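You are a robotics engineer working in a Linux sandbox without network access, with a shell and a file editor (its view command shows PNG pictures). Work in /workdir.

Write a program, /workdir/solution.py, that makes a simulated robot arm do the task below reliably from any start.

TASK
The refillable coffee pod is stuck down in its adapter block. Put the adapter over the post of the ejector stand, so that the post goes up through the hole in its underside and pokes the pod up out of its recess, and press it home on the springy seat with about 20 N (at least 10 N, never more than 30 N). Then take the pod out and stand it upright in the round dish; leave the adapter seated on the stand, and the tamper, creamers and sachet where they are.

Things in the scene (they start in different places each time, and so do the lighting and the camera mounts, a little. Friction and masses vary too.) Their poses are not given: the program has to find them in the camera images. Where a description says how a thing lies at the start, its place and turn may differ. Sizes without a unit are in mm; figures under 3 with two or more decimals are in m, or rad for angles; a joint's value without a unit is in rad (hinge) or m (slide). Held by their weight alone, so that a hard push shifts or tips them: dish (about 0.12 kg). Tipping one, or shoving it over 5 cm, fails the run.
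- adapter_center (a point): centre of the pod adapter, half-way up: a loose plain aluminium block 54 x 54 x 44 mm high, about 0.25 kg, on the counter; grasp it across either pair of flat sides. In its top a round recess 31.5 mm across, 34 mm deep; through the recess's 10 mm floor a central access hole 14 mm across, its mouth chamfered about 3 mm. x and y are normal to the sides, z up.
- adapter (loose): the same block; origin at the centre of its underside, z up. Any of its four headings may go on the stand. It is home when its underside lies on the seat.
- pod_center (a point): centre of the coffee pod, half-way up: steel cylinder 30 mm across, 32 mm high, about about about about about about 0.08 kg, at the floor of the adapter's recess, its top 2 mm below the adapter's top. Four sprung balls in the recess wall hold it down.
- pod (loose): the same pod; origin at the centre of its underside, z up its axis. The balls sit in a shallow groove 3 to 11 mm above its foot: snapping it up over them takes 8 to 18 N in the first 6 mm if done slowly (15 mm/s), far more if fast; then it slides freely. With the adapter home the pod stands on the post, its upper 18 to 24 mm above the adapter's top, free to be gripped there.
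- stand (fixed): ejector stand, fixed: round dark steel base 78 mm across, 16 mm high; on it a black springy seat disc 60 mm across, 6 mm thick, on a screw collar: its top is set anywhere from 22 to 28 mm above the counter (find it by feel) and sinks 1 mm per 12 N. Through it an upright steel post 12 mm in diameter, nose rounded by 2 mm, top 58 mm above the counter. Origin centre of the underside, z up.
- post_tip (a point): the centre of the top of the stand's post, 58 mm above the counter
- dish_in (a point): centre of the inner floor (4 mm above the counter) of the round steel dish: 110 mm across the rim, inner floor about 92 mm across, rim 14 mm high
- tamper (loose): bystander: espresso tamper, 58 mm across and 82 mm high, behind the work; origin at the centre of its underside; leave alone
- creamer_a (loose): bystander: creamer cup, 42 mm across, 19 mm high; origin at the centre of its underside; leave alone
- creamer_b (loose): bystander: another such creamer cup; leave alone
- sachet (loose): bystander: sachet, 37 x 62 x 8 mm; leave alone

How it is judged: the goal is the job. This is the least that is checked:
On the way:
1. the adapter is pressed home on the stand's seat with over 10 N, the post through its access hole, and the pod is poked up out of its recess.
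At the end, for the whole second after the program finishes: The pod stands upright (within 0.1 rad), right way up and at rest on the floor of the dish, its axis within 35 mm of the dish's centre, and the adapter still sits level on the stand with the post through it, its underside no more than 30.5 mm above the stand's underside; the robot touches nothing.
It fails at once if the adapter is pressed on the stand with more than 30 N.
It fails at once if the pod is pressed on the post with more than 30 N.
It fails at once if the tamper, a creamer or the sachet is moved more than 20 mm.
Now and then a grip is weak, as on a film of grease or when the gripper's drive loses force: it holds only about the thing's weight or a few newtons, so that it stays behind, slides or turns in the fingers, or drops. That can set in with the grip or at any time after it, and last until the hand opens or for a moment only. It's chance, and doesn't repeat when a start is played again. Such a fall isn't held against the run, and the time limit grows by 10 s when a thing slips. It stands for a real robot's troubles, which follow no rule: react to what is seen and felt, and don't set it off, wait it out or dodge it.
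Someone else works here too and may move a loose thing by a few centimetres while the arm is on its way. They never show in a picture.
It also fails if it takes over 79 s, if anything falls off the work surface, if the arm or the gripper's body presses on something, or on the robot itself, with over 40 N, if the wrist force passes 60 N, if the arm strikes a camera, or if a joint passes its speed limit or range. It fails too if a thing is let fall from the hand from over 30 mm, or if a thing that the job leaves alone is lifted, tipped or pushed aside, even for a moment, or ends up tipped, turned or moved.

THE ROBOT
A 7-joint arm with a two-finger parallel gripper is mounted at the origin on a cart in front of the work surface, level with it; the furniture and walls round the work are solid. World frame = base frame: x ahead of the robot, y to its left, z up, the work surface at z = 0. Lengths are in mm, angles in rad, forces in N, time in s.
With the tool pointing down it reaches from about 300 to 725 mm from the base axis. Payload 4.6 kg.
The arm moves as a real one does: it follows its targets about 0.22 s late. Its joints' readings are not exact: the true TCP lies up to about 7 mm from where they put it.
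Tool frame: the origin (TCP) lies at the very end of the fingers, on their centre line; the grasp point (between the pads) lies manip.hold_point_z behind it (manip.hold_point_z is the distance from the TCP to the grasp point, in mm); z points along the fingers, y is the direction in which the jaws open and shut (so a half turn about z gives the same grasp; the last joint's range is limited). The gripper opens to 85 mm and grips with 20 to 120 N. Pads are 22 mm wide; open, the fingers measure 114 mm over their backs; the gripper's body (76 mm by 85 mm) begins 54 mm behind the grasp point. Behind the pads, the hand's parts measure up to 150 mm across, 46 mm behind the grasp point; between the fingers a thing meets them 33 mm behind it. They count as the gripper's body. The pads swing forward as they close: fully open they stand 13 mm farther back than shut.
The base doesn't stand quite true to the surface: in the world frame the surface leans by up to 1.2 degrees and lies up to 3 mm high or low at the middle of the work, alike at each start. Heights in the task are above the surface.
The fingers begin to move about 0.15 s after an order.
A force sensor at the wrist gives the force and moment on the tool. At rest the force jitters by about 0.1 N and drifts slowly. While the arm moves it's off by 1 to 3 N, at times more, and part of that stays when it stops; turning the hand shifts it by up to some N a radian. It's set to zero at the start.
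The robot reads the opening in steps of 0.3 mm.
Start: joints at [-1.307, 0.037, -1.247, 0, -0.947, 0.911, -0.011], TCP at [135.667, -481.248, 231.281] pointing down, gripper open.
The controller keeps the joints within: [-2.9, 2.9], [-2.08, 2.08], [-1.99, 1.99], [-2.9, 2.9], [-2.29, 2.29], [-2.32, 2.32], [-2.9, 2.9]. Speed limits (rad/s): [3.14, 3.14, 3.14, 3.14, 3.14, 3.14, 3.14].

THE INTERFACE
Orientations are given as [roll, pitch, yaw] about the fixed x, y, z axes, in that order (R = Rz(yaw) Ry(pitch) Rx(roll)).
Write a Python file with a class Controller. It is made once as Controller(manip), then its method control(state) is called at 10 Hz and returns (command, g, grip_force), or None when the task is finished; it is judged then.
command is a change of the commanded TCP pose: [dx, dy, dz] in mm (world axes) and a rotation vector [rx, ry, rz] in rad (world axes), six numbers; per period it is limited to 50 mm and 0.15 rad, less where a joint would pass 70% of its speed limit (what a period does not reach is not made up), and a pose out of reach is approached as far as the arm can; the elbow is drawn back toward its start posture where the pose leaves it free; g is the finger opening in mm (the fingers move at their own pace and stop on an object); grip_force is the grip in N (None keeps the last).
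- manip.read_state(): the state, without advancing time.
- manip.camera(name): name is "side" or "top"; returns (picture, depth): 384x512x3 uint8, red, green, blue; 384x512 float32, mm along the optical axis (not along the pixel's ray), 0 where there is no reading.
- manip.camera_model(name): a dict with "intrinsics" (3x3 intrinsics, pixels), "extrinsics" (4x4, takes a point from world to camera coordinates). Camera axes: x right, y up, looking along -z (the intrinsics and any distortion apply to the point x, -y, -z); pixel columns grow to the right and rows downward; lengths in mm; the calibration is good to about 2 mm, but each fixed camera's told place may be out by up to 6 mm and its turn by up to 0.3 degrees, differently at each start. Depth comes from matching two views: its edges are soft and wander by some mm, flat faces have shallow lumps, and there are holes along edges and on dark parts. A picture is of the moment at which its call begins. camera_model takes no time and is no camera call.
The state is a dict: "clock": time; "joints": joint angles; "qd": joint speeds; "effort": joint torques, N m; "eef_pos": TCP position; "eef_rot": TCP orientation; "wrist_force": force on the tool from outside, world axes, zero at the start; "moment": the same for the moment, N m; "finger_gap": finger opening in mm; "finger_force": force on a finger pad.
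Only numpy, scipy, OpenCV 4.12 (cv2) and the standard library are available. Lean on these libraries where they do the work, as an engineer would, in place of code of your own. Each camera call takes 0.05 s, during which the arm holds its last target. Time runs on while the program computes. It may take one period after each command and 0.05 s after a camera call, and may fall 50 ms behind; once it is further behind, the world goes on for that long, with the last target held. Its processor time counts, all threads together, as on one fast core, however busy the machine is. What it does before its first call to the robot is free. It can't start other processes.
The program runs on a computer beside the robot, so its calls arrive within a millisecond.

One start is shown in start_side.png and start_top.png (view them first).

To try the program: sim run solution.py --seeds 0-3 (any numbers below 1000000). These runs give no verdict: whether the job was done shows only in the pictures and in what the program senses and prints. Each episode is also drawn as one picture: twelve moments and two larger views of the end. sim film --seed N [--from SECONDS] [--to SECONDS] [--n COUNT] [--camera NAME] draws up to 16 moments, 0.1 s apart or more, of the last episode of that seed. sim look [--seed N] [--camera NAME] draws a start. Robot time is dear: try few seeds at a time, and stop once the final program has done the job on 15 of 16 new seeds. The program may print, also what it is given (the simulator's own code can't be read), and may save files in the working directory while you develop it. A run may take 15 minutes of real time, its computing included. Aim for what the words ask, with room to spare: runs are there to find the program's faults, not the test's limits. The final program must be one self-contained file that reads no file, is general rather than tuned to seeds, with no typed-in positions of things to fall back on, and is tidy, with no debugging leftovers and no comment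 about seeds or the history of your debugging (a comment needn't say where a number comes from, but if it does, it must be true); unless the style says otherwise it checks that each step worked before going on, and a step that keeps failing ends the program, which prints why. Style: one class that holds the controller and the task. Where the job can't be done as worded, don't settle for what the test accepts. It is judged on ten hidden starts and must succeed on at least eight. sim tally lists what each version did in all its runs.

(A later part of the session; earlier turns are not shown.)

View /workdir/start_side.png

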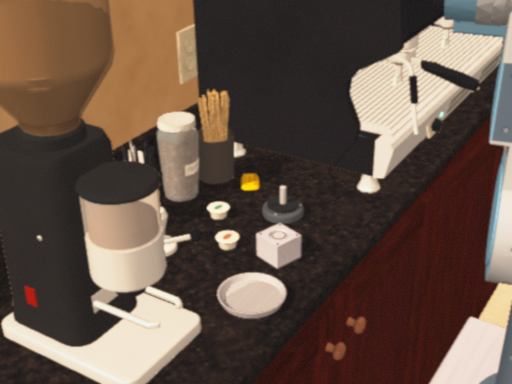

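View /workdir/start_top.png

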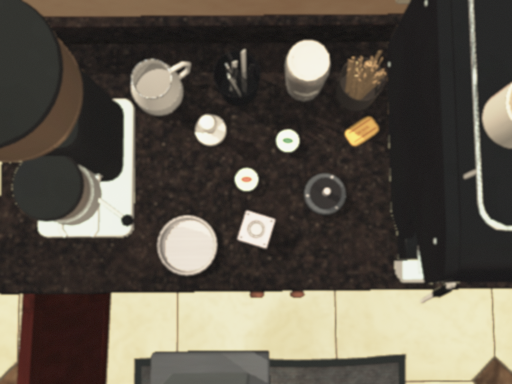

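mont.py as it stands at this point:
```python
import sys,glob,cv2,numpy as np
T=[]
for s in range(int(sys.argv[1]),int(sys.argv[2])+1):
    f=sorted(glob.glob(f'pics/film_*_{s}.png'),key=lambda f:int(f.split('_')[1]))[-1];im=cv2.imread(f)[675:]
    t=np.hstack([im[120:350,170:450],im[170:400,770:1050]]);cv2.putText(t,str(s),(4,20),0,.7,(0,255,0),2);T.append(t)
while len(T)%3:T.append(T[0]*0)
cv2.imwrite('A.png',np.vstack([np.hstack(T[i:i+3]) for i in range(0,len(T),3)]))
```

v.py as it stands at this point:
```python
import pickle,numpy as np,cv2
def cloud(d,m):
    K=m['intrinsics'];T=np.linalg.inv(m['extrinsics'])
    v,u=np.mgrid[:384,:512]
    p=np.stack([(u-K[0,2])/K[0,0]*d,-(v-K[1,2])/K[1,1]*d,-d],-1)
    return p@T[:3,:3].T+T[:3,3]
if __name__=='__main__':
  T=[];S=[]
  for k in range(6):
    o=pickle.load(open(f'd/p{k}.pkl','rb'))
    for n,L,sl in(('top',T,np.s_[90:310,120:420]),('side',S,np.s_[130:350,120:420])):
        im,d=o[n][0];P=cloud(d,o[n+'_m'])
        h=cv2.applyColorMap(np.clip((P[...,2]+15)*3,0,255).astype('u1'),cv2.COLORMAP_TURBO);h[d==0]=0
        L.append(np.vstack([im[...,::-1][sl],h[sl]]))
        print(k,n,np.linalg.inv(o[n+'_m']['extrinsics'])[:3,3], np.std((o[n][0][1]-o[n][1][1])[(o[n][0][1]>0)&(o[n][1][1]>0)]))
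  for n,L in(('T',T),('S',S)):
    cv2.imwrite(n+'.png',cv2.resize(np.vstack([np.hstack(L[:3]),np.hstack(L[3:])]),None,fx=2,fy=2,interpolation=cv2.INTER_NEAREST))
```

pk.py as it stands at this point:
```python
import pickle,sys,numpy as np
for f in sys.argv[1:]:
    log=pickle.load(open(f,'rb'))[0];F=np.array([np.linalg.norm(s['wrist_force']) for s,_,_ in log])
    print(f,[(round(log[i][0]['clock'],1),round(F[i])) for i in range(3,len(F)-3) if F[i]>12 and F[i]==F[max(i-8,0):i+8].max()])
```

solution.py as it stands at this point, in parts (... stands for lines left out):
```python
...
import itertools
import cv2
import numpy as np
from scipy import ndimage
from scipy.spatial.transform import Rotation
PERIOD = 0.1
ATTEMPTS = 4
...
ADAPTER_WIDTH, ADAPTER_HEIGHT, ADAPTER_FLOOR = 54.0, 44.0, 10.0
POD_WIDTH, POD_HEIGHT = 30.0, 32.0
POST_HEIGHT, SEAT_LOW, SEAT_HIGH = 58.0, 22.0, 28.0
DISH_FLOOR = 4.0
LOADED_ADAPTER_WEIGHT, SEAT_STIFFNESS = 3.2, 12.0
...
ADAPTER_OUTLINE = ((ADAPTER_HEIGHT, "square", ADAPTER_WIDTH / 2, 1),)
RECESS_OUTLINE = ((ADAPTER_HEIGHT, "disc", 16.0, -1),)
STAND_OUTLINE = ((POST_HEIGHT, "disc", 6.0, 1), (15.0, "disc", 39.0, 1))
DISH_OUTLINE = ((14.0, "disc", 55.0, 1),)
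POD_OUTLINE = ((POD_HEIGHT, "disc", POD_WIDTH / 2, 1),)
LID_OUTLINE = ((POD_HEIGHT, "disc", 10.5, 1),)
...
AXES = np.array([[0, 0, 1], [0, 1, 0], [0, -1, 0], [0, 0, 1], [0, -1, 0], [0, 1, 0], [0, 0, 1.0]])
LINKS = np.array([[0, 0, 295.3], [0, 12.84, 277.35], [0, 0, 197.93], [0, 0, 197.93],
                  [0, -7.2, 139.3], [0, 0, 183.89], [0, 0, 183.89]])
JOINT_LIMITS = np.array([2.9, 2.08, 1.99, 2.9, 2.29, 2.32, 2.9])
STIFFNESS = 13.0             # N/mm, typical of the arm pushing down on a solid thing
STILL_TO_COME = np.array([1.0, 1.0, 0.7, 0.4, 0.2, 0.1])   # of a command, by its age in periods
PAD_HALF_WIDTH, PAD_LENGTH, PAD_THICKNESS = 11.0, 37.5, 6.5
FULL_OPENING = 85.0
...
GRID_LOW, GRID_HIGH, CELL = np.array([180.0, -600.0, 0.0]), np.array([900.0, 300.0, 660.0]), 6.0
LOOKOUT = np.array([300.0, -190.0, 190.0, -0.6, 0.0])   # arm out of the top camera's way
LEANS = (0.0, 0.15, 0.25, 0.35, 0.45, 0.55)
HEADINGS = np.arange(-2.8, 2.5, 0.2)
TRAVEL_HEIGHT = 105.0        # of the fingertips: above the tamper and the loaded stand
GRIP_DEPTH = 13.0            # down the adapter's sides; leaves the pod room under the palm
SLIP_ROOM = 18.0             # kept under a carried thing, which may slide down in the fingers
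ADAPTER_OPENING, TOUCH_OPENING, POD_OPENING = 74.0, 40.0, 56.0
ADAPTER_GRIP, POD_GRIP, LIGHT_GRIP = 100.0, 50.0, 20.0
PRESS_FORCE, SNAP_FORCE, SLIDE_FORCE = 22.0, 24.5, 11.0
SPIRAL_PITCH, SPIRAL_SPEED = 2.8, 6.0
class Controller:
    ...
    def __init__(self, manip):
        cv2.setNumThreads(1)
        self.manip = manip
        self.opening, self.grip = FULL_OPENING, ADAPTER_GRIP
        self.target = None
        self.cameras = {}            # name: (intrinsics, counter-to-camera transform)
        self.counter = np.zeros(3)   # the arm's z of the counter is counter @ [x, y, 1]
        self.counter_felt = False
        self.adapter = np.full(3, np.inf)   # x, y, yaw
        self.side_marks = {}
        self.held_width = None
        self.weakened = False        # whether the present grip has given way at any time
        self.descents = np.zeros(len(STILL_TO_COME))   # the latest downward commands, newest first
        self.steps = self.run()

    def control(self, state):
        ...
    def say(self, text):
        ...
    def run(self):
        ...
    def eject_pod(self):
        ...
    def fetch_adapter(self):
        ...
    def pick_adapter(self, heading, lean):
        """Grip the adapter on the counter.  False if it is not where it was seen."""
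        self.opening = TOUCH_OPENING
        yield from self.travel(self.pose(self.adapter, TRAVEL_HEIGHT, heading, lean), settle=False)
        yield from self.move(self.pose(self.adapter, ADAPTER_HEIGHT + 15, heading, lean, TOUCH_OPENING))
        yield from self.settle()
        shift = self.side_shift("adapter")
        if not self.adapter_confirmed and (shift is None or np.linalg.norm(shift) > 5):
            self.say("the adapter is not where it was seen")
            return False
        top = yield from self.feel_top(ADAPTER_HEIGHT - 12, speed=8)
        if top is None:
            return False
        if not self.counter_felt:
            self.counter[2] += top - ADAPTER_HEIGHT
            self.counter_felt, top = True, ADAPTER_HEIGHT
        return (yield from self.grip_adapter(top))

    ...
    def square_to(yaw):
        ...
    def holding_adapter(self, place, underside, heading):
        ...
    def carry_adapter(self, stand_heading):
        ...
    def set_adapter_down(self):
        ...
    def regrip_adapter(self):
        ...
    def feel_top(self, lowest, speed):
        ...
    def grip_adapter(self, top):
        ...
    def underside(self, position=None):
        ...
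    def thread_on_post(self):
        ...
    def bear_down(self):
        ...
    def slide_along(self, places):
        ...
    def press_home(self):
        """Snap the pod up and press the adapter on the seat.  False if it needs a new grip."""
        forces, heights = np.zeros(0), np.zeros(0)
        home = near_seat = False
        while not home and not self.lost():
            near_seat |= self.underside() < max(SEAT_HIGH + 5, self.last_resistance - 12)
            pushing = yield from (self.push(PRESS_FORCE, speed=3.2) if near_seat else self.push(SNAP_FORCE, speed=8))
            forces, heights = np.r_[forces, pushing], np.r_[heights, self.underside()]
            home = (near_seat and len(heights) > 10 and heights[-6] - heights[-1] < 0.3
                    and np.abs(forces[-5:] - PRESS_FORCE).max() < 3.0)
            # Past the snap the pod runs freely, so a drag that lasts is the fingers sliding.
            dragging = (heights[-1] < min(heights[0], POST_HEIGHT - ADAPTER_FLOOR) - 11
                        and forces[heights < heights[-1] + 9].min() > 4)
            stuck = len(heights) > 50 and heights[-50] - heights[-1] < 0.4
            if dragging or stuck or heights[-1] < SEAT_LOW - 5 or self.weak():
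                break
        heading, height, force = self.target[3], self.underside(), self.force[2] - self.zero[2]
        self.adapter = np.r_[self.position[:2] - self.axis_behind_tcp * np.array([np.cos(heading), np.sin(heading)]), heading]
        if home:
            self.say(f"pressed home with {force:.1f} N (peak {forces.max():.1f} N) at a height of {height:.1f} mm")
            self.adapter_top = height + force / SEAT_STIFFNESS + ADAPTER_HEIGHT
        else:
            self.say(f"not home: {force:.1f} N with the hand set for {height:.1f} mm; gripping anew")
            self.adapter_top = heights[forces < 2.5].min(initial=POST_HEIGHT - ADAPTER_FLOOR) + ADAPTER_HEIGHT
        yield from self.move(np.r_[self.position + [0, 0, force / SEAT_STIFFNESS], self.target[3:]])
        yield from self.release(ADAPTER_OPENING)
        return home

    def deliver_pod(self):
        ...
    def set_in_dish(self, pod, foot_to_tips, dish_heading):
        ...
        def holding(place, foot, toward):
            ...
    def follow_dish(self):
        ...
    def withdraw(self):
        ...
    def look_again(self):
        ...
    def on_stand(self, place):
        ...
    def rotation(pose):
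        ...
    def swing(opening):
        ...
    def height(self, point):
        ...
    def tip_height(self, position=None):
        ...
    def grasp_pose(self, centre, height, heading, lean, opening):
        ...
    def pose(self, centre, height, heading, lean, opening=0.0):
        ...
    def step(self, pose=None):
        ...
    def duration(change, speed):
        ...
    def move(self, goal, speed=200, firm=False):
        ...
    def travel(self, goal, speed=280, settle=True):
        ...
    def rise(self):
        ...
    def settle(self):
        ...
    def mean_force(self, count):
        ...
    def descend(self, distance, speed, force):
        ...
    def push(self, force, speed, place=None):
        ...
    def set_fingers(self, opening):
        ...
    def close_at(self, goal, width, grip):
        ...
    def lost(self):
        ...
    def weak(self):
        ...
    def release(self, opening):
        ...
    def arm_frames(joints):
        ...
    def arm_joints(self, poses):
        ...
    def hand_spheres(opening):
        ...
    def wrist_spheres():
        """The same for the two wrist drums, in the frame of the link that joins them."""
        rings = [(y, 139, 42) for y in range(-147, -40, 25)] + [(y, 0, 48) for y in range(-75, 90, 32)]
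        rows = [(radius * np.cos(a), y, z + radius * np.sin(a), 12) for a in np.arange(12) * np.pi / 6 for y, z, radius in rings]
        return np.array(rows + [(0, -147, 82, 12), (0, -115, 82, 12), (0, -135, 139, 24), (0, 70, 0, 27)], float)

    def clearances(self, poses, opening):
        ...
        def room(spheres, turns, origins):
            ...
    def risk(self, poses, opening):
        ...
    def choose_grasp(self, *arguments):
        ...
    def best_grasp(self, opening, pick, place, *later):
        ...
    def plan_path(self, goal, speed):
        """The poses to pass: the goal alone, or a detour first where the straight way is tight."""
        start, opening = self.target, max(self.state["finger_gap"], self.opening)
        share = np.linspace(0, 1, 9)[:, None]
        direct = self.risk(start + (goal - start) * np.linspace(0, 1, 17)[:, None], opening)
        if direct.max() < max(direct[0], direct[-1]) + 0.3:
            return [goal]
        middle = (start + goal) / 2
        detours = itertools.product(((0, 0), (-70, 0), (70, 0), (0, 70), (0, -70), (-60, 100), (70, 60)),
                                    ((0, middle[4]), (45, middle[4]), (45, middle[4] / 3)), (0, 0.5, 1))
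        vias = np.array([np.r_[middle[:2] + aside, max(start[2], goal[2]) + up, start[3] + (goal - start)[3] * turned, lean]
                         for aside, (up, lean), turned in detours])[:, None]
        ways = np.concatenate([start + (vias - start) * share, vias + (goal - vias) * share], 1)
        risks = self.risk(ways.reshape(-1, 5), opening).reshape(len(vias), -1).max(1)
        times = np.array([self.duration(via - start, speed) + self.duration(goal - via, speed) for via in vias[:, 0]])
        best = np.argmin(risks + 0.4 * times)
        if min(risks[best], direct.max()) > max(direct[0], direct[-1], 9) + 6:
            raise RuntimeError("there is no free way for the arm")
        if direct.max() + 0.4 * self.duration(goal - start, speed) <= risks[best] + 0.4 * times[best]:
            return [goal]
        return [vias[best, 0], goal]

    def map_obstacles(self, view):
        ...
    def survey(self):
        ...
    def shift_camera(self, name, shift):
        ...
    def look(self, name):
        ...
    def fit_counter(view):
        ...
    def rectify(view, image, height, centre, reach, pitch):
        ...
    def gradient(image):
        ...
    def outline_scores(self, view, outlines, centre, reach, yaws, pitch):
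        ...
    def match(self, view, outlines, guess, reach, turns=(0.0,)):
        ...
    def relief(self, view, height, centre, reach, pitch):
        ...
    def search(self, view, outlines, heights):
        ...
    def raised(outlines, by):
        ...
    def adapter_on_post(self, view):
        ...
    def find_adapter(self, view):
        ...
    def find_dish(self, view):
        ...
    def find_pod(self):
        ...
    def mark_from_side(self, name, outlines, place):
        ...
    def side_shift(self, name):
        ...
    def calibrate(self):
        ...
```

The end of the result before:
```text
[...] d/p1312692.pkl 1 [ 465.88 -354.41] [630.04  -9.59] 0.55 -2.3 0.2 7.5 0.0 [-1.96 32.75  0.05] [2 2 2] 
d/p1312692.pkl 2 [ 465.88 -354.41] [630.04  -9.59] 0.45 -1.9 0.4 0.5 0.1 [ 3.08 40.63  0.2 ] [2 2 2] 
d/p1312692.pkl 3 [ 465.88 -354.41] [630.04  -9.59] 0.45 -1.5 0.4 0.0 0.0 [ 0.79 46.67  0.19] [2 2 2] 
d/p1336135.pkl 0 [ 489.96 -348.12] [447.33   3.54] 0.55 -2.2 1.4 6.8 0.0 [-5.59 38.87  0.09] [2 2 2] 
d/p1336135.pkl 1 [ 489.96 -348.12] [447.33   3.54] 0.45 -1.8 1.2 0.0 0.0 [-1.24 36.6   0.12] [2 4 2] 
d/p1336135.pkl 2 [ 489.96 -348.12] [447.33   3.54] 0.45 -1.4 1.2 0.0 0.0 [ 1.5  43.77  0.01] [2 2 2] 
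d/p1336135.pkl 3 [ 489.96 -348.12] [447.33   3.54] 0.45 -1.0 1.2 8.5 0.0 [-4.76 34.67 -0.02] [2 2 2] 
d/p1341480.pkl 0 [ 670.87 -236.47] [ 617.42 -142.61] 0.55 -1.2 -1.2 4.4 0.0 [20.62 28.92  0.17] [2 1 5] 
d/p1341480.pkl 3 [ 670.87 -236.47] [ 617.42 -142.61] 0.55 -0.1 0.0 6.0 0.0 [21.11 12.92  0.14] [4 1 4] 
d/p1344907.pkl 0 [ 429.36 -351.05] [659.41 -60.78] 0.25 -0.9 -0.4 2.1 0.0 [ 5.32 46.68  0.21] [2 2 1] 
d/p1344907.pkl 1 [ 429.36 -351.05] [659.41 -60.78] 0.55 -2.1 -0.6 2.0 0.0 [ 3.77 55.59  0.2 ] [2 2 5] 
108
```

```bash
cd /workdir; for s in 19 20 21 22 23 24 25; do sim look --seed $s --camera top; done | tee l.txt; python3 - <<'E'
import cv2,numpy as np,re
F=re.findall(r'/\S+png',open('l.txt').read());T=[cv2.resize(cv2.imread(f),(400,300)) for f in F];T+=[T[0]*0]
cv2.imwrite('A.png',np.vstack([np.hstack(T[:4]),np.hstack(T[4:8])]))
E
```

View /workdir/A.png

```text
picture: /workdir/pics/look_2.png
picture: /workdir/pics/look_3.png
picture: /workdir/pics/look_4.png
picture: /workdir/pics/look_5.png
picture: /workdir/pics/look_6.png
picture: /workdir/pics/look_7.png
picture: /workdir/pics/look_8.png
```

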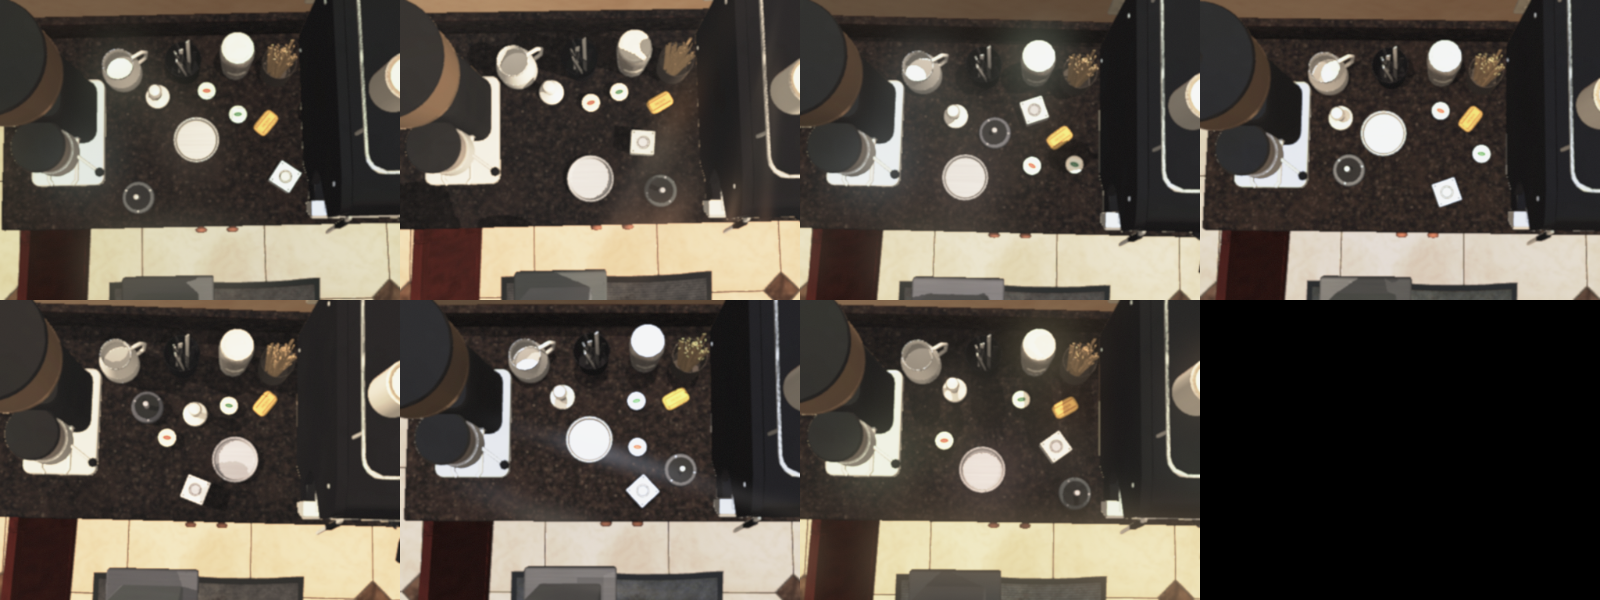

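```bash
cd /workdir; sim run solution.py --seeds 19,21,109,111 | grep -v "printed\|drawn"; cat solution.py tail.py > ex9.py; cat >> ex9.py <<'E'
_D=Controller
class Controller(_D):
    def set_in_dish(s,pod,ft,h):
        yield from s.move(s.target+[0,0,35,0,0],speed=80)
        yield from s.travel(s.grasp_pose(s.dish,110,-1.57,0,30))
        yield from s.travel(s.grasp_pose(s.dish-[0,10,0],110,-1.57,.95,30))
        yield from s.move(s.target-[0,0,65,0,0]);yield from s.settle();yield from s.descend(30,8,2.)
    def match(s,v,o,g,r,t=(0.,)):
        x=super().match(v,o,g,r,t)
        if o[0][2]==10.5: print('lid',x[1])
        return x
E
sim run ex9.py --seeds 0 | grep -v "printed"
```

```text
seed 19: ran (45.49 s, 0.59 s of it while the program computed)
  peaks (forces smoothed over 0.04 s; joint_speed as a share of its limit): {'wrist_N': 19.9, 'joint_speed': 0.53}
     31.0 s  pressed home with 21.5 N (peak 23.5 N) at a height of 19.2 mm
     44.0 s  done: the pod stands in the dish and the adapter sits on the stand
seed 21: ran (41.39 s, 0.59 s of it while the program computed)
  peaks (forces smoothed over 0.04 s; joint_speed as a share of its limit): {'wrist_N': 16.04, 'joint_speed': 0.51}
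     27.5 s  pressed home with 19.6 N (peak 19.7 N) at a height of 24.4 mm
     39.9 s  done: the pod stands in the dish and the adapter sits on the stand
seed 109: ran (58.76 s, 0.86 s of it while the program computed)
  peaks (forces smoothed over 0.04 s; joint_speed as a share of its limit): {'wrist_N': 18.81, 'joint_speed': 0.55}
      4.2 s  turning the adapter to make room for the arm
     45.2 s  pressed home with 20.4 N (peak 20.4 N) at a height of 19.5 mm
     57.3 s  done: the pod stands in the dish and the adapter sits on the stand
seed 111: ran (45.22 s, 0.62 s of it while the program computed)
  peaks (forces smoothed over 0.04 s; joint_speed as a share of its limit): {'wrist_N': 19.34, 'joint_speed': 0.57}
     19.5 s  resting on the post at 58.6 mm: feeling for the hole
     31.0 s  pressed home with 20.1 N (peak 20.1 N) at a height of 22.4 mm
     43.8 s  done: the pod stands in the dish and the adapter sits on the stand
4 run
seed 0: stopped at 33.80 s: the arm or the gripper's body pressed on something with over 40 N (arm forearm on coffee_grinder_c3) (33.8 s, 0.5 s of it while the program computed)
  peaks (forces smoothed over 0.04 s; joint_speed as a share of its limit): {'wrist_N': 16.27, 'joint_speed': 0.52}
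     26.6 s  pressed home with 19.9 N (peak 19.9 N) at a height of 23.6 mm
seed 0 drawn, picture: /workdir/pics/film_83_0.png
1 run
```

```bash
cd /workdir; python3 - <<'E'
exec(open('ed.py').read())
rep('''        if not self.counter_felt:
            self.counter[2] += top - ADAPTER_HEIGHT
            self.counter_felt, top = True, ADAPTER_HEIGHT
''','''        if np.linalg.norm(self.adapter[:2] - self.dish[:2]) > ADAPTER_WIDTH:    # not fallen into the dish
            self.counter[2] += top - ADAPTER_HEIGHT
            top = ADAPTER_HEIGHT
''')
rep("        self.counter_felt = False\n","")
rep('''            forces, heights = np.r_[forces''','''            late = POST_HEIGHT - ADAPTER_FLOOR - 0.5 - self.underside()
            if pushing > 3.5 > forces.max(initial=0) and 0 < late < 3.5:
                self.counter[2] -= late    # the post meets the pod lower than reckoned
            forces, heights = np.r_[forces''')
save()
t=open('ex9.py').read();open('ex9.py','w').write(s+t[t.index('\nimport pickle'):])
E
sim run ex9.py --seeds 2 | grep -v "printed"; python3 mont.py 2 2; sed -n '/def deliver_pod/,/def arm_frames/p' solution.py; awk 'length>130' solution.py | wc -l; python3 -m pyflakes solution.py
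```

View /workdir/A.png

```text
seed 2: stopped at 30.90 s: the arm or the gripper's body pressed on something with over 40 N (arm wrist1 on espresso_machine_c12) (30.9 s, 0.59 s of it while the program computed)
  peaks (forces smoothed over 0.04 s; joint_speed as a share of its limit): {'wrist_N': 16.64, 'joint_speed': 0.55}; upsets: ['dish was moved 19 mm at 3.1 s']
     25.8 s  pressed home with 19.6 N (peak 19.9 N) at a height of 26.6 mm
     26.5 s  the dish has been moved by 18 mm
seed 2 drawn, picture: /workdir/pics/film_84_2.png
1 run
    def deliver_pod(self):
        """Carry the pod to the dish, picking it up again wherever it is dropped."""
        pod, foot = self.adapter[:2], POST_HEIGHT
        if self.follow_dish() is None:
            yield from self.withdraw()
            self.find_dish(self.look("top"))
        for _ in range(ATTEMPTS):
            on_post = foot == POST_HEIGHT
            tips = np.clip(self.adapter_top + 3.5, 72.5, 77) if on_post else foot + 19
            lean, heading, dish_heading = self.choose_grasp(
                POD_OPENING, (pod, tips, np.r_[HEADINGS, self.target[3]]), (self.dish, DISH_FLOOR + tips - foot, HEADINGS))
            tips += PAD_HALF_WIDTH * np.sin(lean)
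            goal = self.grasp_pose(pod, tips, heading, lean, POD_WIDTH)
            if np.abs(goal - self.target)[3:].max() > 0.01 or not self.on_stand(self.target):
                yield from self.rise()
                yield from self.travel(self.grasp_pose(pod, TRAVEL_HEIGHT + 5, heading, lean, POD_WIDTH))
                yield from self.move(goal + [0, 0, 16, 0, 0])
            else:
                yield from self.move(goal)
            yield from self.set_fingers(POD_OPENING)
            if (yield from self.close_at(goal, POD_WIDTH, POD_GRIP)):
                yield from self.set_in_dish(pod, tips - foot, dish_heading)
            elif on_post:
                self.adapter_top += 3
            yield from self.release(max(POD_OPENING, self.state["finger_gap"] + 10))
            yield from self.withdraw()
            pod, foot = self.find_pod()
            if foot == DISH_FLOOR and np.linalg.norm(pod - self.dish[:2]) < 28:
                return
            self.say(f"the pod is not in place but at {pod.round()}: trying again")
        raise RuntimeError("the pod could not be brought to the dish")

    def set_in_dish(self, pod, foot_to_tips, dish_heading):
        """Lift the gripped pod, carry it over and lower it on the dish's floor."""
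        heading, lean = self.target[3:]

        def holding(place, foot, toward):
            return self.grasp_pose(place, foot + foot_to_tips, toward, lean, POD_WIDTH)

        carry = SEAT_HIGH + ADAPTER_HEIGHT + SLIP_ROOM
        for _ in range(12):
            sideways = self.force[:2] - self.zero[:2]
            if np.linalg.norm(sideways) < 2:
                break
            yield from self.step(self.target + np.r_[np.clip(0.15 * sideways, -0.8, 0.8), 0, 0, 0])
        yield from self.move(np.r_[self.target[:2], holding(pod, carry, heading)[2], heading, lean], speed=80)
        for _ in range(ATTEMPTS):
            if not self.lost():
                yield from self.travel(holding(self.dish, carry, dish_heading), speed=180, settle=False)
            if not self.lost():
                yield from self.move(holding(self.dish, DISH_FLOOR + SLIP_ROOM + 6, dish_heading), speed=150)
                yield from self.settle()
            if self.lost():
                self.say("the pod slipped out of the fingers")
                return
            if not self.follow_dish():
                break
            yield from self.move(self.target + [0, 0, carry - DISH_FLOOR - SLIP_ROOM - 6, 0, 0])
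        yield from self.move(self.target - [0, 0, 6, 0, 0])
        if (yield from self.descend(SLIP_ROOM + 6, speed=8, force=2.0)) is None:
            self.say("the dish's floor was not felt")

    def follow_dish(self):
        """Whether the dish has been moved (its place is then updated); None if it can't be told."""
        shift = self.side_shift("dish")
        if shift is None:
            return None
        if np.linalg.norm(shift) < 8:
            return False
        self.say(f"the dish has been moved by {np.linalg.norm(shift):.0f} mm")
        self.dish[:2] += shift
        self.side_marks["dish"][0][:2] += shift
        return True

    def withdraw(self):
        yield from self.rise()
        yield from self.travel(np.r_[LOOKOUT[:3], np.clip(self.target[3], -2.2, 1.2), 0])

    def look_again(self):
        yield from self.release(ADAPTER_OPENING)
        yield from self.withdraw()
        view = self.look("top")
        self.find_adapter(view)
        self.find_dish(view)

    def on_stand(self, place):
        return np.linalg.norm(place[:2] - self.post) < 15

    # ------------------------------------------------------------------ motion

    @staticmethod
    def rotation(pose):
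        pose = np.asarray(pose)
        return Rotation.from_euler("xyz", np.stack([np.full_like(pose[..., 3], np.pi), -pose[..., 4], pose[..., 3]], -1))

    @staticmethod
    def swing(opening):
        """How far the fingertips stand behind the TCP."""
        return 13 * (opening / FULL_OPENING) ** 2.8

    def height(self, point):
        return point[2] - self.counter @ [point[0], point[1], 1]

    def tip_height(self, position=None):
        """Height of the fingertips' lowest corner."""
        lean = self.target[4]
        return (self.height(self.position if position is None else position)
                + self.swing(self.state["finger_gap"]) * np.cos(lean) - PAD_HALF_WIDTH * np.sin(lean))

    def grasp_pose(self, centre, height, heading, lean, opening):
        """Pose with the middle of the fingertips at a height and the pads astride a vertical axis."""
        drop = self.swing(opening) * np.cos(lean)
        xy = centre[:2] + (drop + 4) * np.tan(lean) * np.array([np.cos(heading), np.sin(heading)])
        return np.r_[xy, self.counter @ np.r_[xy, 1] + height - drop, heading, lean]

    def pose(self, centre, height, heading, lean, opening=0.0):
        """As grasp_pose, with the height that of the fingertips' lowest corner."""
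        return self.grasp_pose(centre, height + PAD_HALF_WIDTH * np.sin(lean), heading, lean, opening)

    def step(self, pose=None):
        pose = self.target if pose is None else np.array(pose, float)
        turn = (self.rotation(pose) * self.rotation(self.target).inv()).as_rotvec()
        command = np.r_[pose[:3] - self.target[:3], turn]
        self.target = pose
        yield command

    @staticmethod
    def duration(change, speed):
        """Time for a smooth move by the given change of pose."""
        change = np.abs(change)
        return 1.5 * max(np.linalg.norm(change[:3]) / speed, change[3] / 1.2, change[4] / 0.7, 0.15)

    def move(self, goal, speed=200, firm=False):
        """Straight smooth move; ends early if the held thing is lost or a firm grip weakens."""
        start = self.target
        count = int(np.ceil(self.duration(goal - start, speed) / PERIOD))
        for t in np.arange(1, count + 1) / count:
            if self.lost() or (firm and self.weakened):
                return
            if np.linalg.norm(self.force) > 38:
                yield from self.step(np.r_[self.position, self.target[3:]])
                raise RuntimeError("the hand has run into something")
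            yield from self.step(start + (goal - start) * t * t * (3 - 2 * t))

    def travel(self, goal, speed=280, settle=True):
        for pose in self.plan_path(goal, speed):
            yield from self.move(pose, speed)
        if settle:
            yield from self.settle()

    def rise(self):
        climb = TRAVEL_HEIGHT + 3 - self.tip_height(self.target)
        if climb > 0:
            yield from self.move(self.target + [0, 0, climb, 0, 0])

    def settle(self):
        """Wait for the arm to arrive, and make up any part of a move that it left out."""
        for _ in range(ATTEMPTS):
            for waited in range(12):
                before = self.position
                yield from self.step()
                if waited and np.linalg.norm(self.position - before) < 0.35:
                    break
            turn = self.rotation(self.target) * Rotation.from_euler("xyz", self.state["eef_rot"]).inv()
            missing = np.r_[self.target[:3] - self.position, turn.as_rotvec()]
            if np.linalg.norm(missing[:3]) < 1.5 and turn.magnitude() < 0.01:
                return
            for _ in range(5):
                yield missing / 5
        raise RuntimeError("the arm does not reach its target")

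    def mean_force(self, count):
        samples = []
        for _ in range(count):
            yield from self.step()
            samples.append(self.force)
        return np.mean(samples, axis=0)

    def descend(self, distance, speed, force):
        """Go down until something is felt; returns the TCP's position then, or None."""
        zero = yield from self.mean_force(2)
        bottom, arrived = self.target[2] - distance, 0
        while arrived < 3:
            pushing = self.force[2] - zero[2]
            if pushing > force:
                touched = self.position + [0, 0, pushing / 30]
                yield from self.step(np.r_[self.target[:2], touched[2] + 1.2, self.target[3:]])
                return touched
            drop = min(speed * PERIOD, self.target[2] - bottom)
            arrived += drop < 1e-6
            yield from self.step(self.target - [0, 0, drop, 0, 0])
        return None

    def push(self, force, speed, place=None):
        """One period of pushing down toward a force; returns the force felt.

        The hand goes to the given x and y, or else gives way sideways.  In contact,
        travel that is ordered but not yet made counts as force to come.
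        """
        felt = self.force - self.zero
        if place is None:
            sideways = np.linalg.norm(felt[:2])
            place = self.target[:2] + felt[:2] / max(sideways, 1e-6) * np.clip(0.05 * (sideways - 1.0), 0, 0.3)
        if felt[2] > 6:
            self.last_resistance = self.underside()
        down = speed * PERIOD
        if felt[2] > 3.5:
            coming = felt[2] + STIFFNESS * STILL_TO_COME @ self.descents
            down = min(down, 0.8 * (force - coming) / STIFFNESS)
        yield from self.step(np.r_[place, self.target[2] - down, self.target[3:]])
        return self.force[2] - self.zero[2]

    def set_fingers(self, opening):
        """Order an opening and wait until the fingers are there or have stopped."""
        self.opening = opening
        for waited in range(20):
            gap = self.state["finger_gap"]
            if abs(gap - opening) < 1.5:
                return
            yield from self.step()
            if waited > 2 and abs(self.state["finger_gap"] - gap) < 0.2:
                return

    def close_at(self, goal, width, grip):
        """Go down to a grasp pose and grip.  False unless a thing of that width is held firmly."""
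        wide = self.opening
        for _ in range(ATTEMPTS):
            yield from self.move(np.r_[goal[:2], self.target[2], goal[3:]])
            if (yield from self.descend(self.target[2] - goal[2], speed=16, force=4.0)) is not None:
                self.say("the fingers met something on the way down")
                return False
            self.zero, self.gripped_at = self.force, None
            # The pads swing downward as they close, so they close slowly while the hand rises.
            for opening, force in zip(width + np.array([6, 6, 4, 2.5, 1.5, 0.5, -0.5, -2, -4, -14, -14, -14]),
                                      np.clip(grip * (np.arange(12) - 5) / 4, LIGHT_GRIP, grip)):
                self.opening, self.grip = opening, force
                yield from self.step(self.target + [0, 0, 0.4 * (width - 5 < opening < width + 3), 0, 0])
                if self.gripped_at is None and self.state["finger_force"] > 1:
                    self.gripped_at = self.position
            if self.gripped_at is None or not width - 5 < self.state["finger_gap"] < width + 2:
                self.say(f"the fingers closed to {self.state['finger_gap']:.0f} mm, not on {width:.0f} mm")
                return False
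            self.held_width = width
            if not self.weak():
                return True
            self.say("the grip is weak: gripping anew")
            yield from self.release(wide)
        return False

    def lost(self):
        return self.held_width is not None and self.state["finger_gap"] < self.held_width - 6

    def weak(self):
        return self.held_width is not None and self.state["finger_force"] < 0.4 * self.grip

    def release(self, opening):
        self.held_width, self.weakened = None, False
        yield from self.set_fingers(opening)

    # ------------------------------------------------------------------ planning

    @staticmethod
    def arm_frames(joints):
0
```

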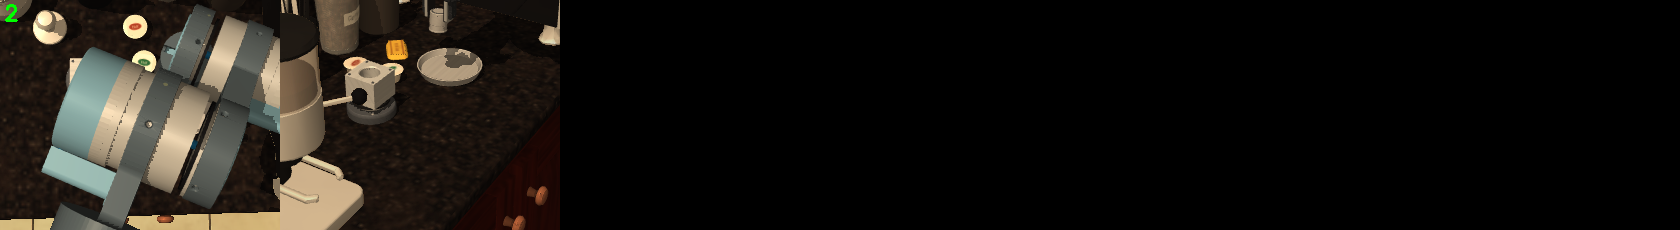

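```bash
cd /workdir; python3 - <<'E'
exec(open('ed.py').read())
rep('''        share = np.linspace(0, 1, 9)[:, None]
''','''        if self.clearances(goal[None], opening)[1][0] < 3:
            raise RuntimeError("there is no room for the wrist at the goal")
        share = np.linspace(0, 1, 9)[:, None]
''')
rep('''        for _ in range(12):
            sideways''','''        for _ in range(12):    # centre the hand on the pod, or it would drag the adapter up with it
            sideways''')
save()
t=open('ex9.py').read();t=t[t.index('\nimport pickle'):].replace("110,-1.57,0,30","110,-1.57,.45,30").replace(".95,30","1.0,30").replace("speed=80)\n","speed=80)\n")
t=t.replace("        yield from s.move(s.target+[0,0,35","        s.say(str(s.target));yield from s.move(s.target+[0,0,35").replace("1.0,30","s.target[4]*0+1.1,30")
open('ex9.py','w').write(s+t)
E
sim run ex9.py --seeds 2 | grep -v "printed"; python3 mont.py 2 2
```

View /workdir/A.png

```text
seed 2: stopped at 33.08 s: the arm or the gripper's body pressed on something with over 40 N (arm forearm on coffee_grinder_c5) (33.08 s, 0.57 s of it while the program computed)
  peaks (forces smoothed over 0.04 s; joint_speed as a share of its limit): {'wrist_N': 16.56, 'joint_speed': 0.55}; upsets: ['dish was moved 19 mm at 3.1 s']
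     25.4 s  pressed home with 19.5 N (peak 19.5 N) at a height of 26.6 mm
     26.1 s  the dish has been moved by 18 mm
     28.8 s  [ 6.04830998e+02 -1.06909851e+02  8.27150939e+01 -1.60000000e+00
      1.50000000e-01]
seed 2 drawn, picture: /workdir/pics/film_85_2.png
1 run
```

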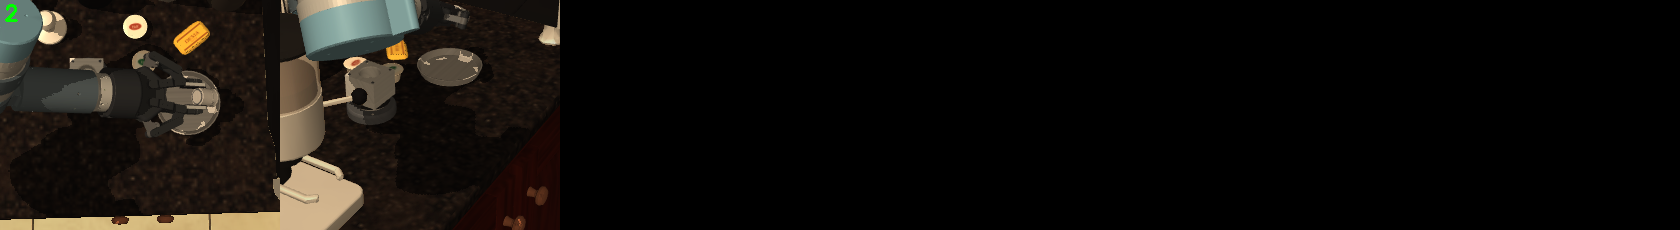

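```bash
cd /workdir; cat > off5.py <<'E'
exec(open('off.py').read().split('for f in')[0])
o=pickle.load(open('d/p1.pkl','rb'));c=S.Controller(M(o));st=o['st'];c.say=print
c.state=st;c.position=st['eef_pos'];c.target=np.r_[c.position,st['eef_rot'][2],0];c.rest_joints=st['joints'];c.survey()
d=np.array([561,-282,0.])
P=np.array([c.grasp_pose(d,110,-1.57,l,30) for l in np.arange(.45,1.11,.065)]);print(np.array(c.clearances(P,30)))
t,p,_=c.arm_frames(c.arm_joints(P));print(p[-3:,3:6])
from v import cloud
W=np.vstack([cloud(o[n][0][1],o[n+'_m'])[o[n][0][1]>0] for n in('side',)]);W=W[W[:,0]>400]
from scipy.spatial import cKDTree
T=cKDTree(W)
for k in range(-4,0):
  s=c.wrist_spheres();C=p[k,4]+s[:,:3]@t[k,4].T;q,i=T.query(C,8);q=q[:,-1]-s[:,3];j=q.argmin();print(q[j],s[j],W[i[j,0]])
E
python3 off5.py; sim film --seed 2 --from 31.8 --to 33.1 --n 4 --camera side
```

```text
[[ 99.39  99.83 100.23 100.6  100.9   96.1   82.97  70.84  59.88  50.04  41.58]
 [ 87.31  73.48  63.08  55.84  50.05  49.16  47.96  43.21  27.97  11.41   7.49]
 [  0.65   0.62   0.59   0.56   0.54   0.52   0.5    0.49   0.48   0.47   0.47]]
[[[295.09  59.87 474.41]
  [476.98  88.76 401.89]
  [560.77  14.96 318.29]]

 [[299.53  68.96 461.46]
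  [477.19 102.12 380.73]
  [560.76  26.9  298.18]]

 [[304.35  77.37 447.64]
  [477.4  113.9  358.77]
  [560.75  37.28 277.29]]]
52.391864055063266 [-48. -11.   0.  12.] [569.95 132.33 437.03]
35.12104095820111 [-24.    85.    41.57  12.  ] [508.99 144.04 277.  ]
19.928254021560043 [-24.    85.    41.57  12.  ] [503.43 151.16 276.17]
7.348775678633444 [-41.57  85.    24.    12.  ] [495.03 168.34 271.11]
picture: /workdir/pics/part_4_2.png
```

```bash
cd /workdir; python3 - <<'E'
exec(open('ed.py').read())
rep('''        return np.array(rows + [(0, -147, 82, 12), (0, -115, 82, 12), (0, -135, 139, 24), (0, 70, 0, 27)], float)''',
'''        caps = [(0, -135, 139, 24), (0, 70, 0, 27)]
        cable_boxes = [(0, -147, 82, 12), (0, -115, 82, 12), (50, 80, -42, 17), (50, 45, -42, 17)]
        return np.array(rows + caps + cable_boxes, float)''')
rep("[1][0] < 3:","[1][0] < 5:")
save()
E
OMP_NUM_THREADS=1 python3 off3.py | cut -c1-170; sim run solution.py --seeds 200-207 | grep -v "printed\|drawn"
```

```text
d/p1296755.pkl 0 [ 513.94 -134.47] [ 520.57 -361.68] 0.45 -1.6 -1.6 0.0 0.0 [ 6.43 45.5   0.2 ] [2 2 1] TURN 10.3>0.0+0.0 0.0 -2.1 -1.6;
d/p1296755.pkl 2 [ 513.94 -134.47] [ 520.57 -361.68] 0.45 -1.3 -1.4 0.0 0.0 [ 3.85 41.42  0.24] [2 2 0] 
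d/p1296755.pkl 3 [ 513.94 -134.47] [ 520.57 -361.68] 0.45 0.6 -1.4 0.0 0.0 [ 3.85 41.42  0.09] [2 2 2] 
d/p1312692.pkl 0 [ 465.88 -354.41] [630.04  -9.59] 0.45 -1.1 0.4 2.8 0.0 [-3.07 51.82  0.16] [2 2 2] 
d/p1312692.pkl 1 [ 465.88 -354.41] [630.04  -9.59] 0.55 -2.3 0.2 7.5 0.0 [-1.96 32.75  0.05] [2 2 2] 
d/p1312692.pkl 2 [ 465.88 -354.41] [630.04  -9.59] 0.45 -1.9 0.4 0.5 0.1 [ 3.08 40.63  0.2 ] [2 2 2] 
d/p1312692.pkl 3 [ 465.88 -354.41] [630.04  -9.59] 0.45 -1.5 0.4 0.0 0.0 [ 0.79 46.67  0.19] [2 2 2] 
d/p1336135.pkl 0 [ 489.96 -348.12] [447.33   3.54] 0.55 -2.2 1.4 6.8 0.0 [-5.59 38.87  0.09] [2 2 2] 
d/p1336135.pkl 1 [ 489.96 -348.12] [447.33   3.54] 0.45 -1.8 1.2 0.0 0.0 [-1.24 36.6   0.12] [2 4 2] 
d/p1336135.pkl 2 [ 489.96 -348.12] [447.33   3.54] 0.45 -1.4 1.2 0.0 0.0 [ 1.5  43.77  0.01] [2 2 2] 
d/p1336135.pkl 3 [ 489.96 -348.12] [447.33   3.54] 0.45 -1.0 1.2 8.5 0.0 [-4.76 34.67 -0.02] [2 2 2] 
d/p1341480.pkl 0 [ 670.87 -236.47] [ 617.42 -142.61] 0.55 -1.2 -1.2 4.4 0.0 [20.62 28.92  0.17] [2 1 5] 
d/p1341480.pkl 3 [ 670.87 -236.47] [ 617.42 -142.61] 0.55 -0.1 0.0 6.0 0.0 [21.11 12.92  0.14] [4 1 4] 
d/p1344907.pkl 0 [ 429.36 -351.05] [659.41 -60.78] 0.25 -0.9 -0.4 2.1 0.0 [ 5.32 46.68  0.21] [2 2 1] 
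d/p1344907.pkl 1 [ 429.36 -351.05] [659.41 -60.78] 0.55 -2.1 -0.6 2.0 0.0 [ 3.77 55.59  0.2 ] [2 2 5] 
108
seed 200: ran (40.53 s, 0.62 s of it while the program computed)
  peaks (forces smoothed over 0.04 s; joint_speed as a share of its limit): {'wrist_N': 15.9, 'joint_speed': 0.53}
     26.0 s  pressed home with 20.0 N (peak 20.0 N) at a height of 24.6 mm
     39.1 s  done: the pod stands in the dish and the adapter sits on the stand
seed 201: ran (40.53 s, 0.63 s of it while the program computed)
  peaks (forces smoothed over 0.04 s; joint_speed as a share of its limit): {'wrist_N': 17.92, 'joint_speed': 0.51}
     26.9 s  pressed home with 19.3 N (peak 19.3 N) at a height of 25.1 mm
     39.1 s  done: the pod stands in the dish and the adapter sits on the stand
seed 202: ran (42.03 s, 0.62 s of it while the program computed)
  peaks (forces smoothed over 0.04 s; joint_speed as a share of its limit): {'wrist_N': 16.27, 'joint_speed': 0.52}
     26.7 s  pressed home with 19.9 N (peak 20.1 N) at a height of 26.7 mm
     40.6 s  done: the pod stands in the dish and the adapter sits on the stand
seed 203: ran (42.96 s, 0.66 s of it while the program computed)
  peaks (forces smoothed over 0.04 s; joint_speed as a share of its limit): {'wrist_N': 16.98, 'joint_speed': 0.55}; upsets: ['dish was moved 23 mm at 3.0 s']
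     20.1 s  resting on the post at 58.4 mm: feeling for the hole
     29.7 s  pressed home with 19.7 N (peak 19.7 N) at a height of 27.0 mm
     30.4 s  the dish has been moved by 23 mm
     41.5 s  done: the pod stands in the dish and the adapter sits on the stand
seed 204: ran (45.53 s, 0.63 s of it while the program computed)
  peaks (forces smoothed over 0.04 s; joint_speed as a share of its limit): {'wrist_N': 15.9, 'joint_speed': 0.58}
     31.5 s  pressed home with 19.6 N (peak 19.6 N) at a height of 27.7 mm
     44.1 s  done: the pod stands in the dish and the adapter sits on the stand
seed 205: ran (41.34 s, 0.54 s of it while the program computed)
  peaks (forces smoothed over 0.04 s; joint_speed as a share of its limit): {'wrist_N': 16.61, 'joint_speed': 0.54}; upsets: ['dish was moved 21 mm at 4.8 s']
     26.3 s  pressed home with 19.9 N (peak 19.9 N) at a height of 25.7 mm
     27.0 s  the dish has been moved by 21 mm
     39.9 s  done: the pod stands in the dish and the adapter sits on the stand
seed 206: ran (43.83 s, 0.63 s of it while the program computed)
  peaks (forces smoothed over 0.04 s; joint_speed as a share of its limit): {'wrist_N': 18.0, 'joint_speed': 0.56}; upsets: ['dish was moved 22 mm at 3.2 s']
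     18.7 s  resting on the post at 59.1 mm: feeling for the hole
     29.2 s  pressed home with 19.7 N (peak 19.7 N) at a height of 27.0 mm
     29.9 s  the dish has been moved by 23 mm
     42.4 s  done: the pod stands in the dish and the adapter sits on the stand
seed 207: ran (50.54 s, 0.64 s of it while the program computed)
  peaks (forces smoothed over 0.04 s; joint_speed as a share of its limit): {'wrist_N': 19.83, 'joint_speed': 0.5}; upsets: ['dish was moved 16 mm at 3.1 s']
     19.2 s  resting on the post at 58.8 mm: feeling for the hole
     29.2 s  pressed home with 20.5 N (peak 20.5 N) at a height of 26.3 mm
     49.1 s  done: the pod stands in the dish and the adapter sits on the stand
8 run
```

```bash
cd /workdir; sim run solution.py --seeds 208-215 | grep -v "printed\|drawn"; python3 mont.py 200 215; sim tally | tail -4
```

View /workdir/A.png

```text
seed 208: ran (40.12 s, 0.62 s of it while the program computed)
  peaks (forces smoothed over 0.04 s; joint_speed as a share of its limit): {'wrist_N': 16.42, 'joint_speed': 0.5}
     26.2 s  pressed home with 19.8 N (peak 19.8 N) at a height of 25.6 mm
     38.7 s  done: the pod stands in the dish and the adapter sits on the stand
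seed 209: ran (40.4 s, 0.6 s of it while the program computed)
  peaks (forces smoothed over 0.04 s; joint_speed as a share of its limit): {'wrist_N': 20.47, 'joint_speed': 0.55}
     25.9 s  pressed home with 19.7 N (peak 19.7 N) at a height of 26.6 mm
     39.0 s  done: the pod stands in the dish and the adapter sits on the stand
seed 210: ran (40.41 s, 0.61 s of it while the program computed)
  peaks (forces smoothed over 0.04 s; joint_speed as a share of its limit): {'wrist_N': 23.29, 'joint_speed': 0.52}; upsets: ['dish was moved 23 mm at 5.4 s']
     26.7 s  pressed home with 19.6 N (peak 19.6 N) at a height of 23.4 mm
     27.4 s  the dish has been moved by 23 mm
     39.0 s  done: the pod stands in the dish and the adapter sits on the stand
seed 211: ran (39.97 s, 0.57 s of it while the program computed)
  peaks (forces smoothed over 0.04 s; joint_speed as a share of its limit): {'wrist_N': 16.4, 'joint_speed': 0.51}; upsets: ['dish was moved 22 mm at 2.8 s']
     26.2 s  pressed home with 20.0 N (peak 20.0 N) at a height of 24.9 mm
     26.9 s  the dish has been moved by 22 mm
     38.5 s  giving up: the pod's lid is not to be seen: it may have fallen over
seed 212: ran (44.32 s, 0.52 s of it while the program computed)
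  peaks (forces smoothed over 0.04 s; joint_speed as a share of its limit): {'wrist_N': 18.98, 'joint_speed': 0.52}
     18.8 s  resting on the post at 57.9 mm: feeling for the hole
     30.1 s  pressed home with 20.0 N (peak 20.0 N) at a height of 23.0 mm
     42.9 s  done: the pod stands in the dish and the adapter sits on the stand
seed 213: ran (43.21 s, 0.61 s of it while the program computed)
  peaks (forces smoothed over 0.04 s; joint_speed as a share of its limit): {'wrist_N': 17.89, 'joint_speed': 0.51}
     20.0 s  resting on the post at 56.8 mm: feeling for the hole
     29.4 s  pressed home with 19.7 N (peak 19.7 N) at a height of 26.1 mm
     41.8 s  done: the pod stands in the dish and the adapter sits on the stand
seed 214: ran (47.62 s, 0.62 s of it while the program computed)
  peaks (forces smoothed over 0.04 s; joint_speed as a share of its limit): {'wrist_N': 19.1, 'joint_speed': 0.51}; upsets: ['dish was moved 24 mm at 3.0 s']
     19.0 s  resting on the post at 58.4 mm: feeling for the hole
     29.3 s  pressed home with 20.1 N (peak 20.1 N) at a height of 26.0 mm
     30.0 s  the dish has been moved by 23 mm
     46.2 s  done: the pod stands in the dish and the adapter sits on the stand
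seed 215: ran (41.43 s, 0.62 s of it while the program computed)
  peaks (forces smoothed over 0.04 s; joint_speed as a share of its limit): {'wrist_N': 16.22, 'joint_speed': 0.56}; upsets: ['dish was moved 25 mm at 2.0 s']
     27.3 s  pressed home with 20.0 N (peak 20.0 N) at a height of 24.9 mm
     28.0 s  the dish has been moved by 24 mm
     40.0 s  done: the pod stands in the dish and the adapter sits on the stand
8 run
version 17, ex9.py: 1 runs, on seeds 0; peak wrist force 16 N, highest fall 1 mm, largest shift of a thing to be left alone 0 mm
version 18, ex9.py: 1 runs, on seeds 2; peak wrist force 17 N, highest fall 1 mm, largest shift of a thing to be left alone 0 mm
version 19, ex9.py: 1 runs, on seeds 2; peak wrist force 17 N, highest fall 1 mm, largest shift of a thing to be left alone 0 mm
version 20, solution.py as it stands: 16 runs, on seeds 200-215; peak wrist force 23 N, highest fall 2 mm, largest shift of a thing to be left alone 0 mm
```

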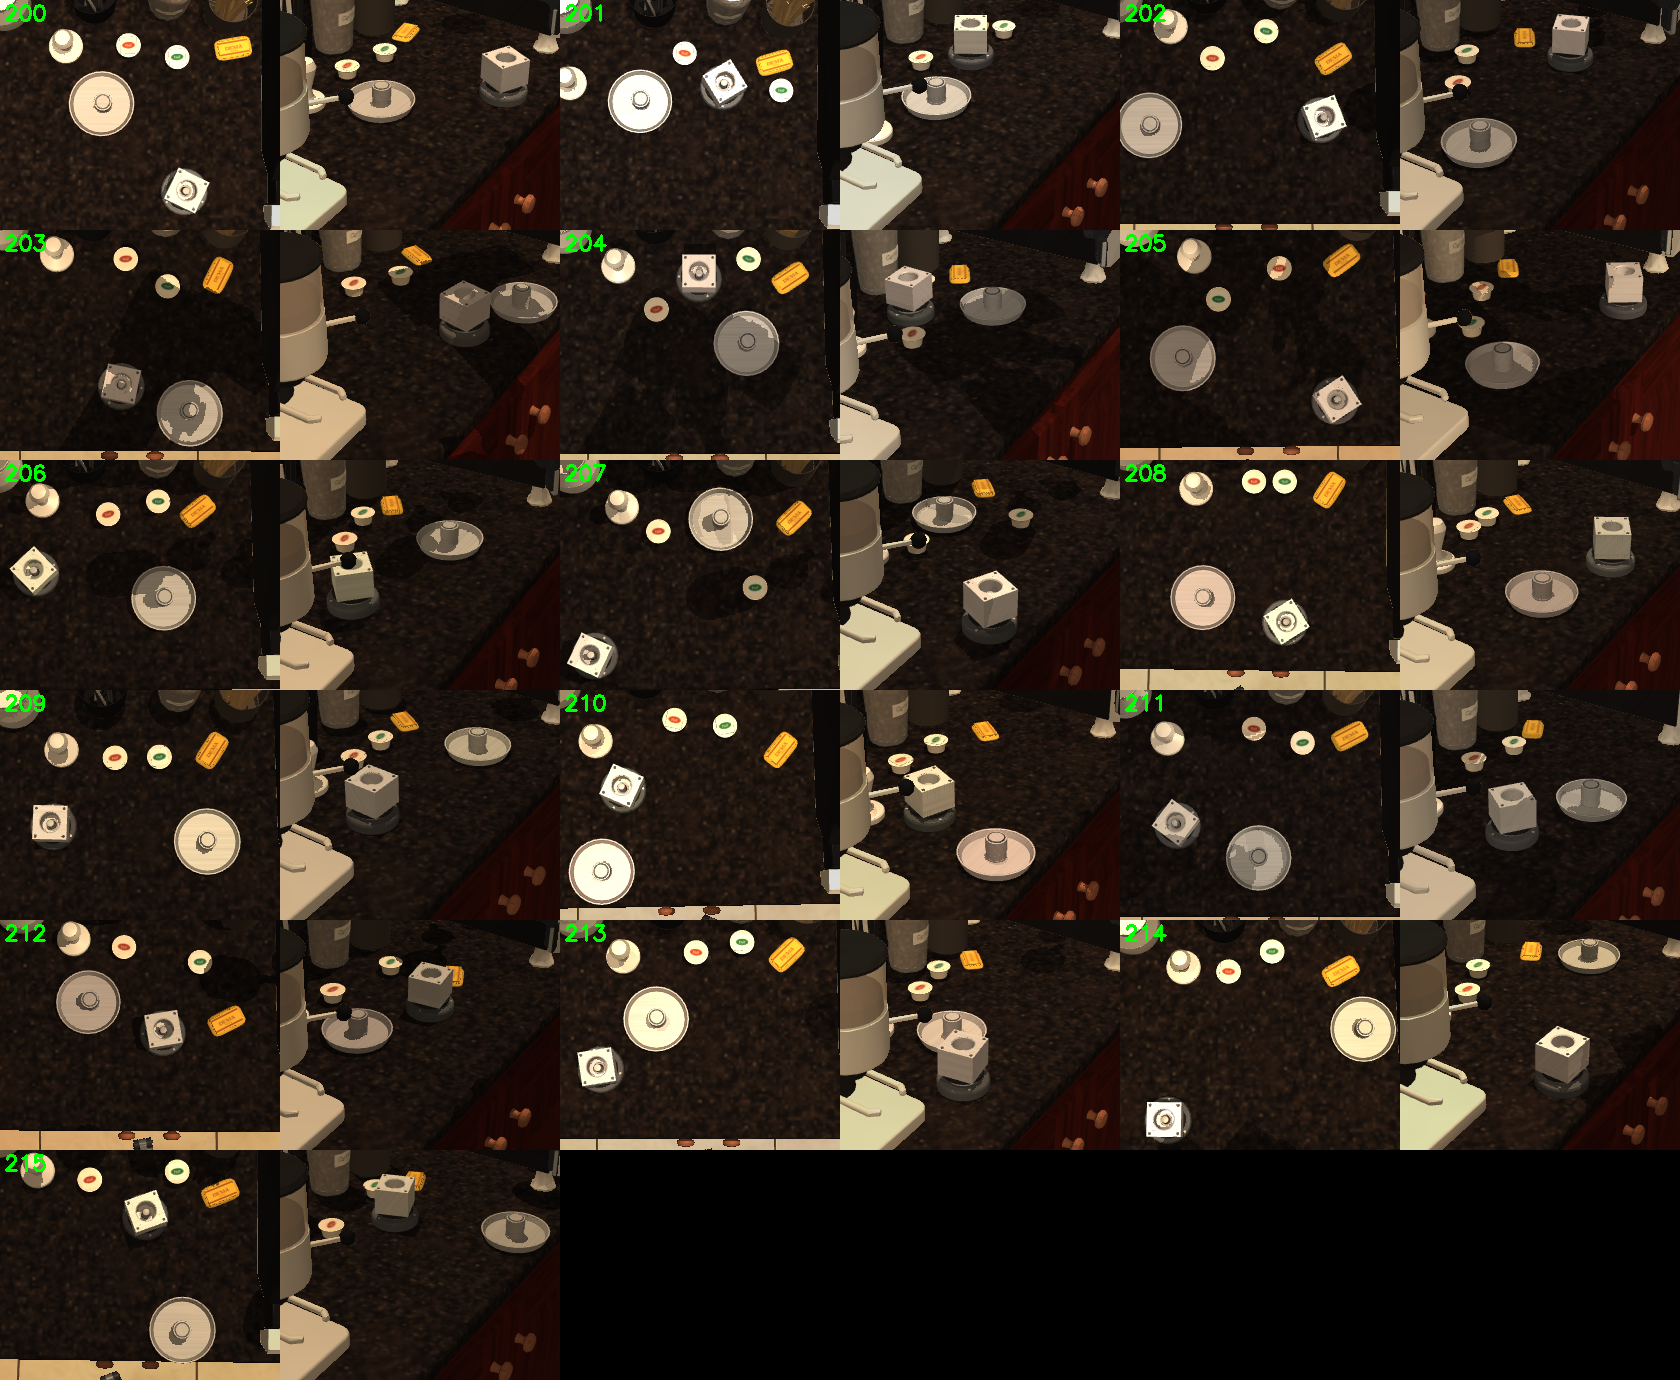

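```bash
cd /workdir && sim tally | tail -n 12; python3 -c "import ast;ast.parse(open('solution.py').read());print('parses')"; grep -n -i -E "seed|open\(|debug" solution.py | head
```

```text
version 9, ex4.py: 2 runs, on seeds 0,5; peak wrist force 27 N, highest fall 0 mm, largest shift of a thing to be left alone 0 mm
version 10, ex5.py: 4 runs, on seeds 0,5,7,10; peak wrist force 27 N, highest fall 2 mm, largest shift of a thing to be left alone 257 mm
version 11, ex6.py: 1 runs, on seeds 0; peak wrist force 17 N, highest fall 0 mm, largest shift of a thing to be left alone 0 mm
version 12, ex7.py: 1 runs, on seeds 0; peak wrist force 28 N, highest fall 0 mm, largest shift of a thing to be left alone 0 mm
version 13, dev.py: 8 runs, on seeds 11-18; peak wrist force 31 N, highest fall 1 mm, largest shift of a thing to be left alone 0 mm
version 14, ex8.py: 2 runs, on seeds 0-1; peak wrist force 20 N, highest fall 1 mm, largest shift of a thing to be left alone 0 mm
version 15, solution.py: 16 runs, on seeds 100-115; peak wrist force 21 N, highest fall 2 mm, largest shift of a thing to be left alone 0 mm
version 16, solution.py: 4 runs, on seeds 19,21,109,111; peak wrist force 20 N, highest fall 1 mm, largest shift of a thing to be left alone 0 mm
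version 17, ex9.py: 1 runs, on seeds 0; peak wrist force 16 N, highest fall 1 mm, largest shift of a thing to be left alone 0 mm
version 18, ex9.py: 1 runs, on seeds 2; peak wrist force 17 N, highest fall 1 mm, largest shift of a thing to be left alone 0 mm
version 19, ex9.py: 1 runs, on seeds 2; peak wrist force 17 N, highest fall 1 mm, largest shift of a thing to be left alone 0 mm
version 20, solution.py as it stands: 16 runs, on seeds 200-215; peak wrist force 23 N, highest fall 2 mm, largest shift of a thing to be left alone 0 mm
parses
```

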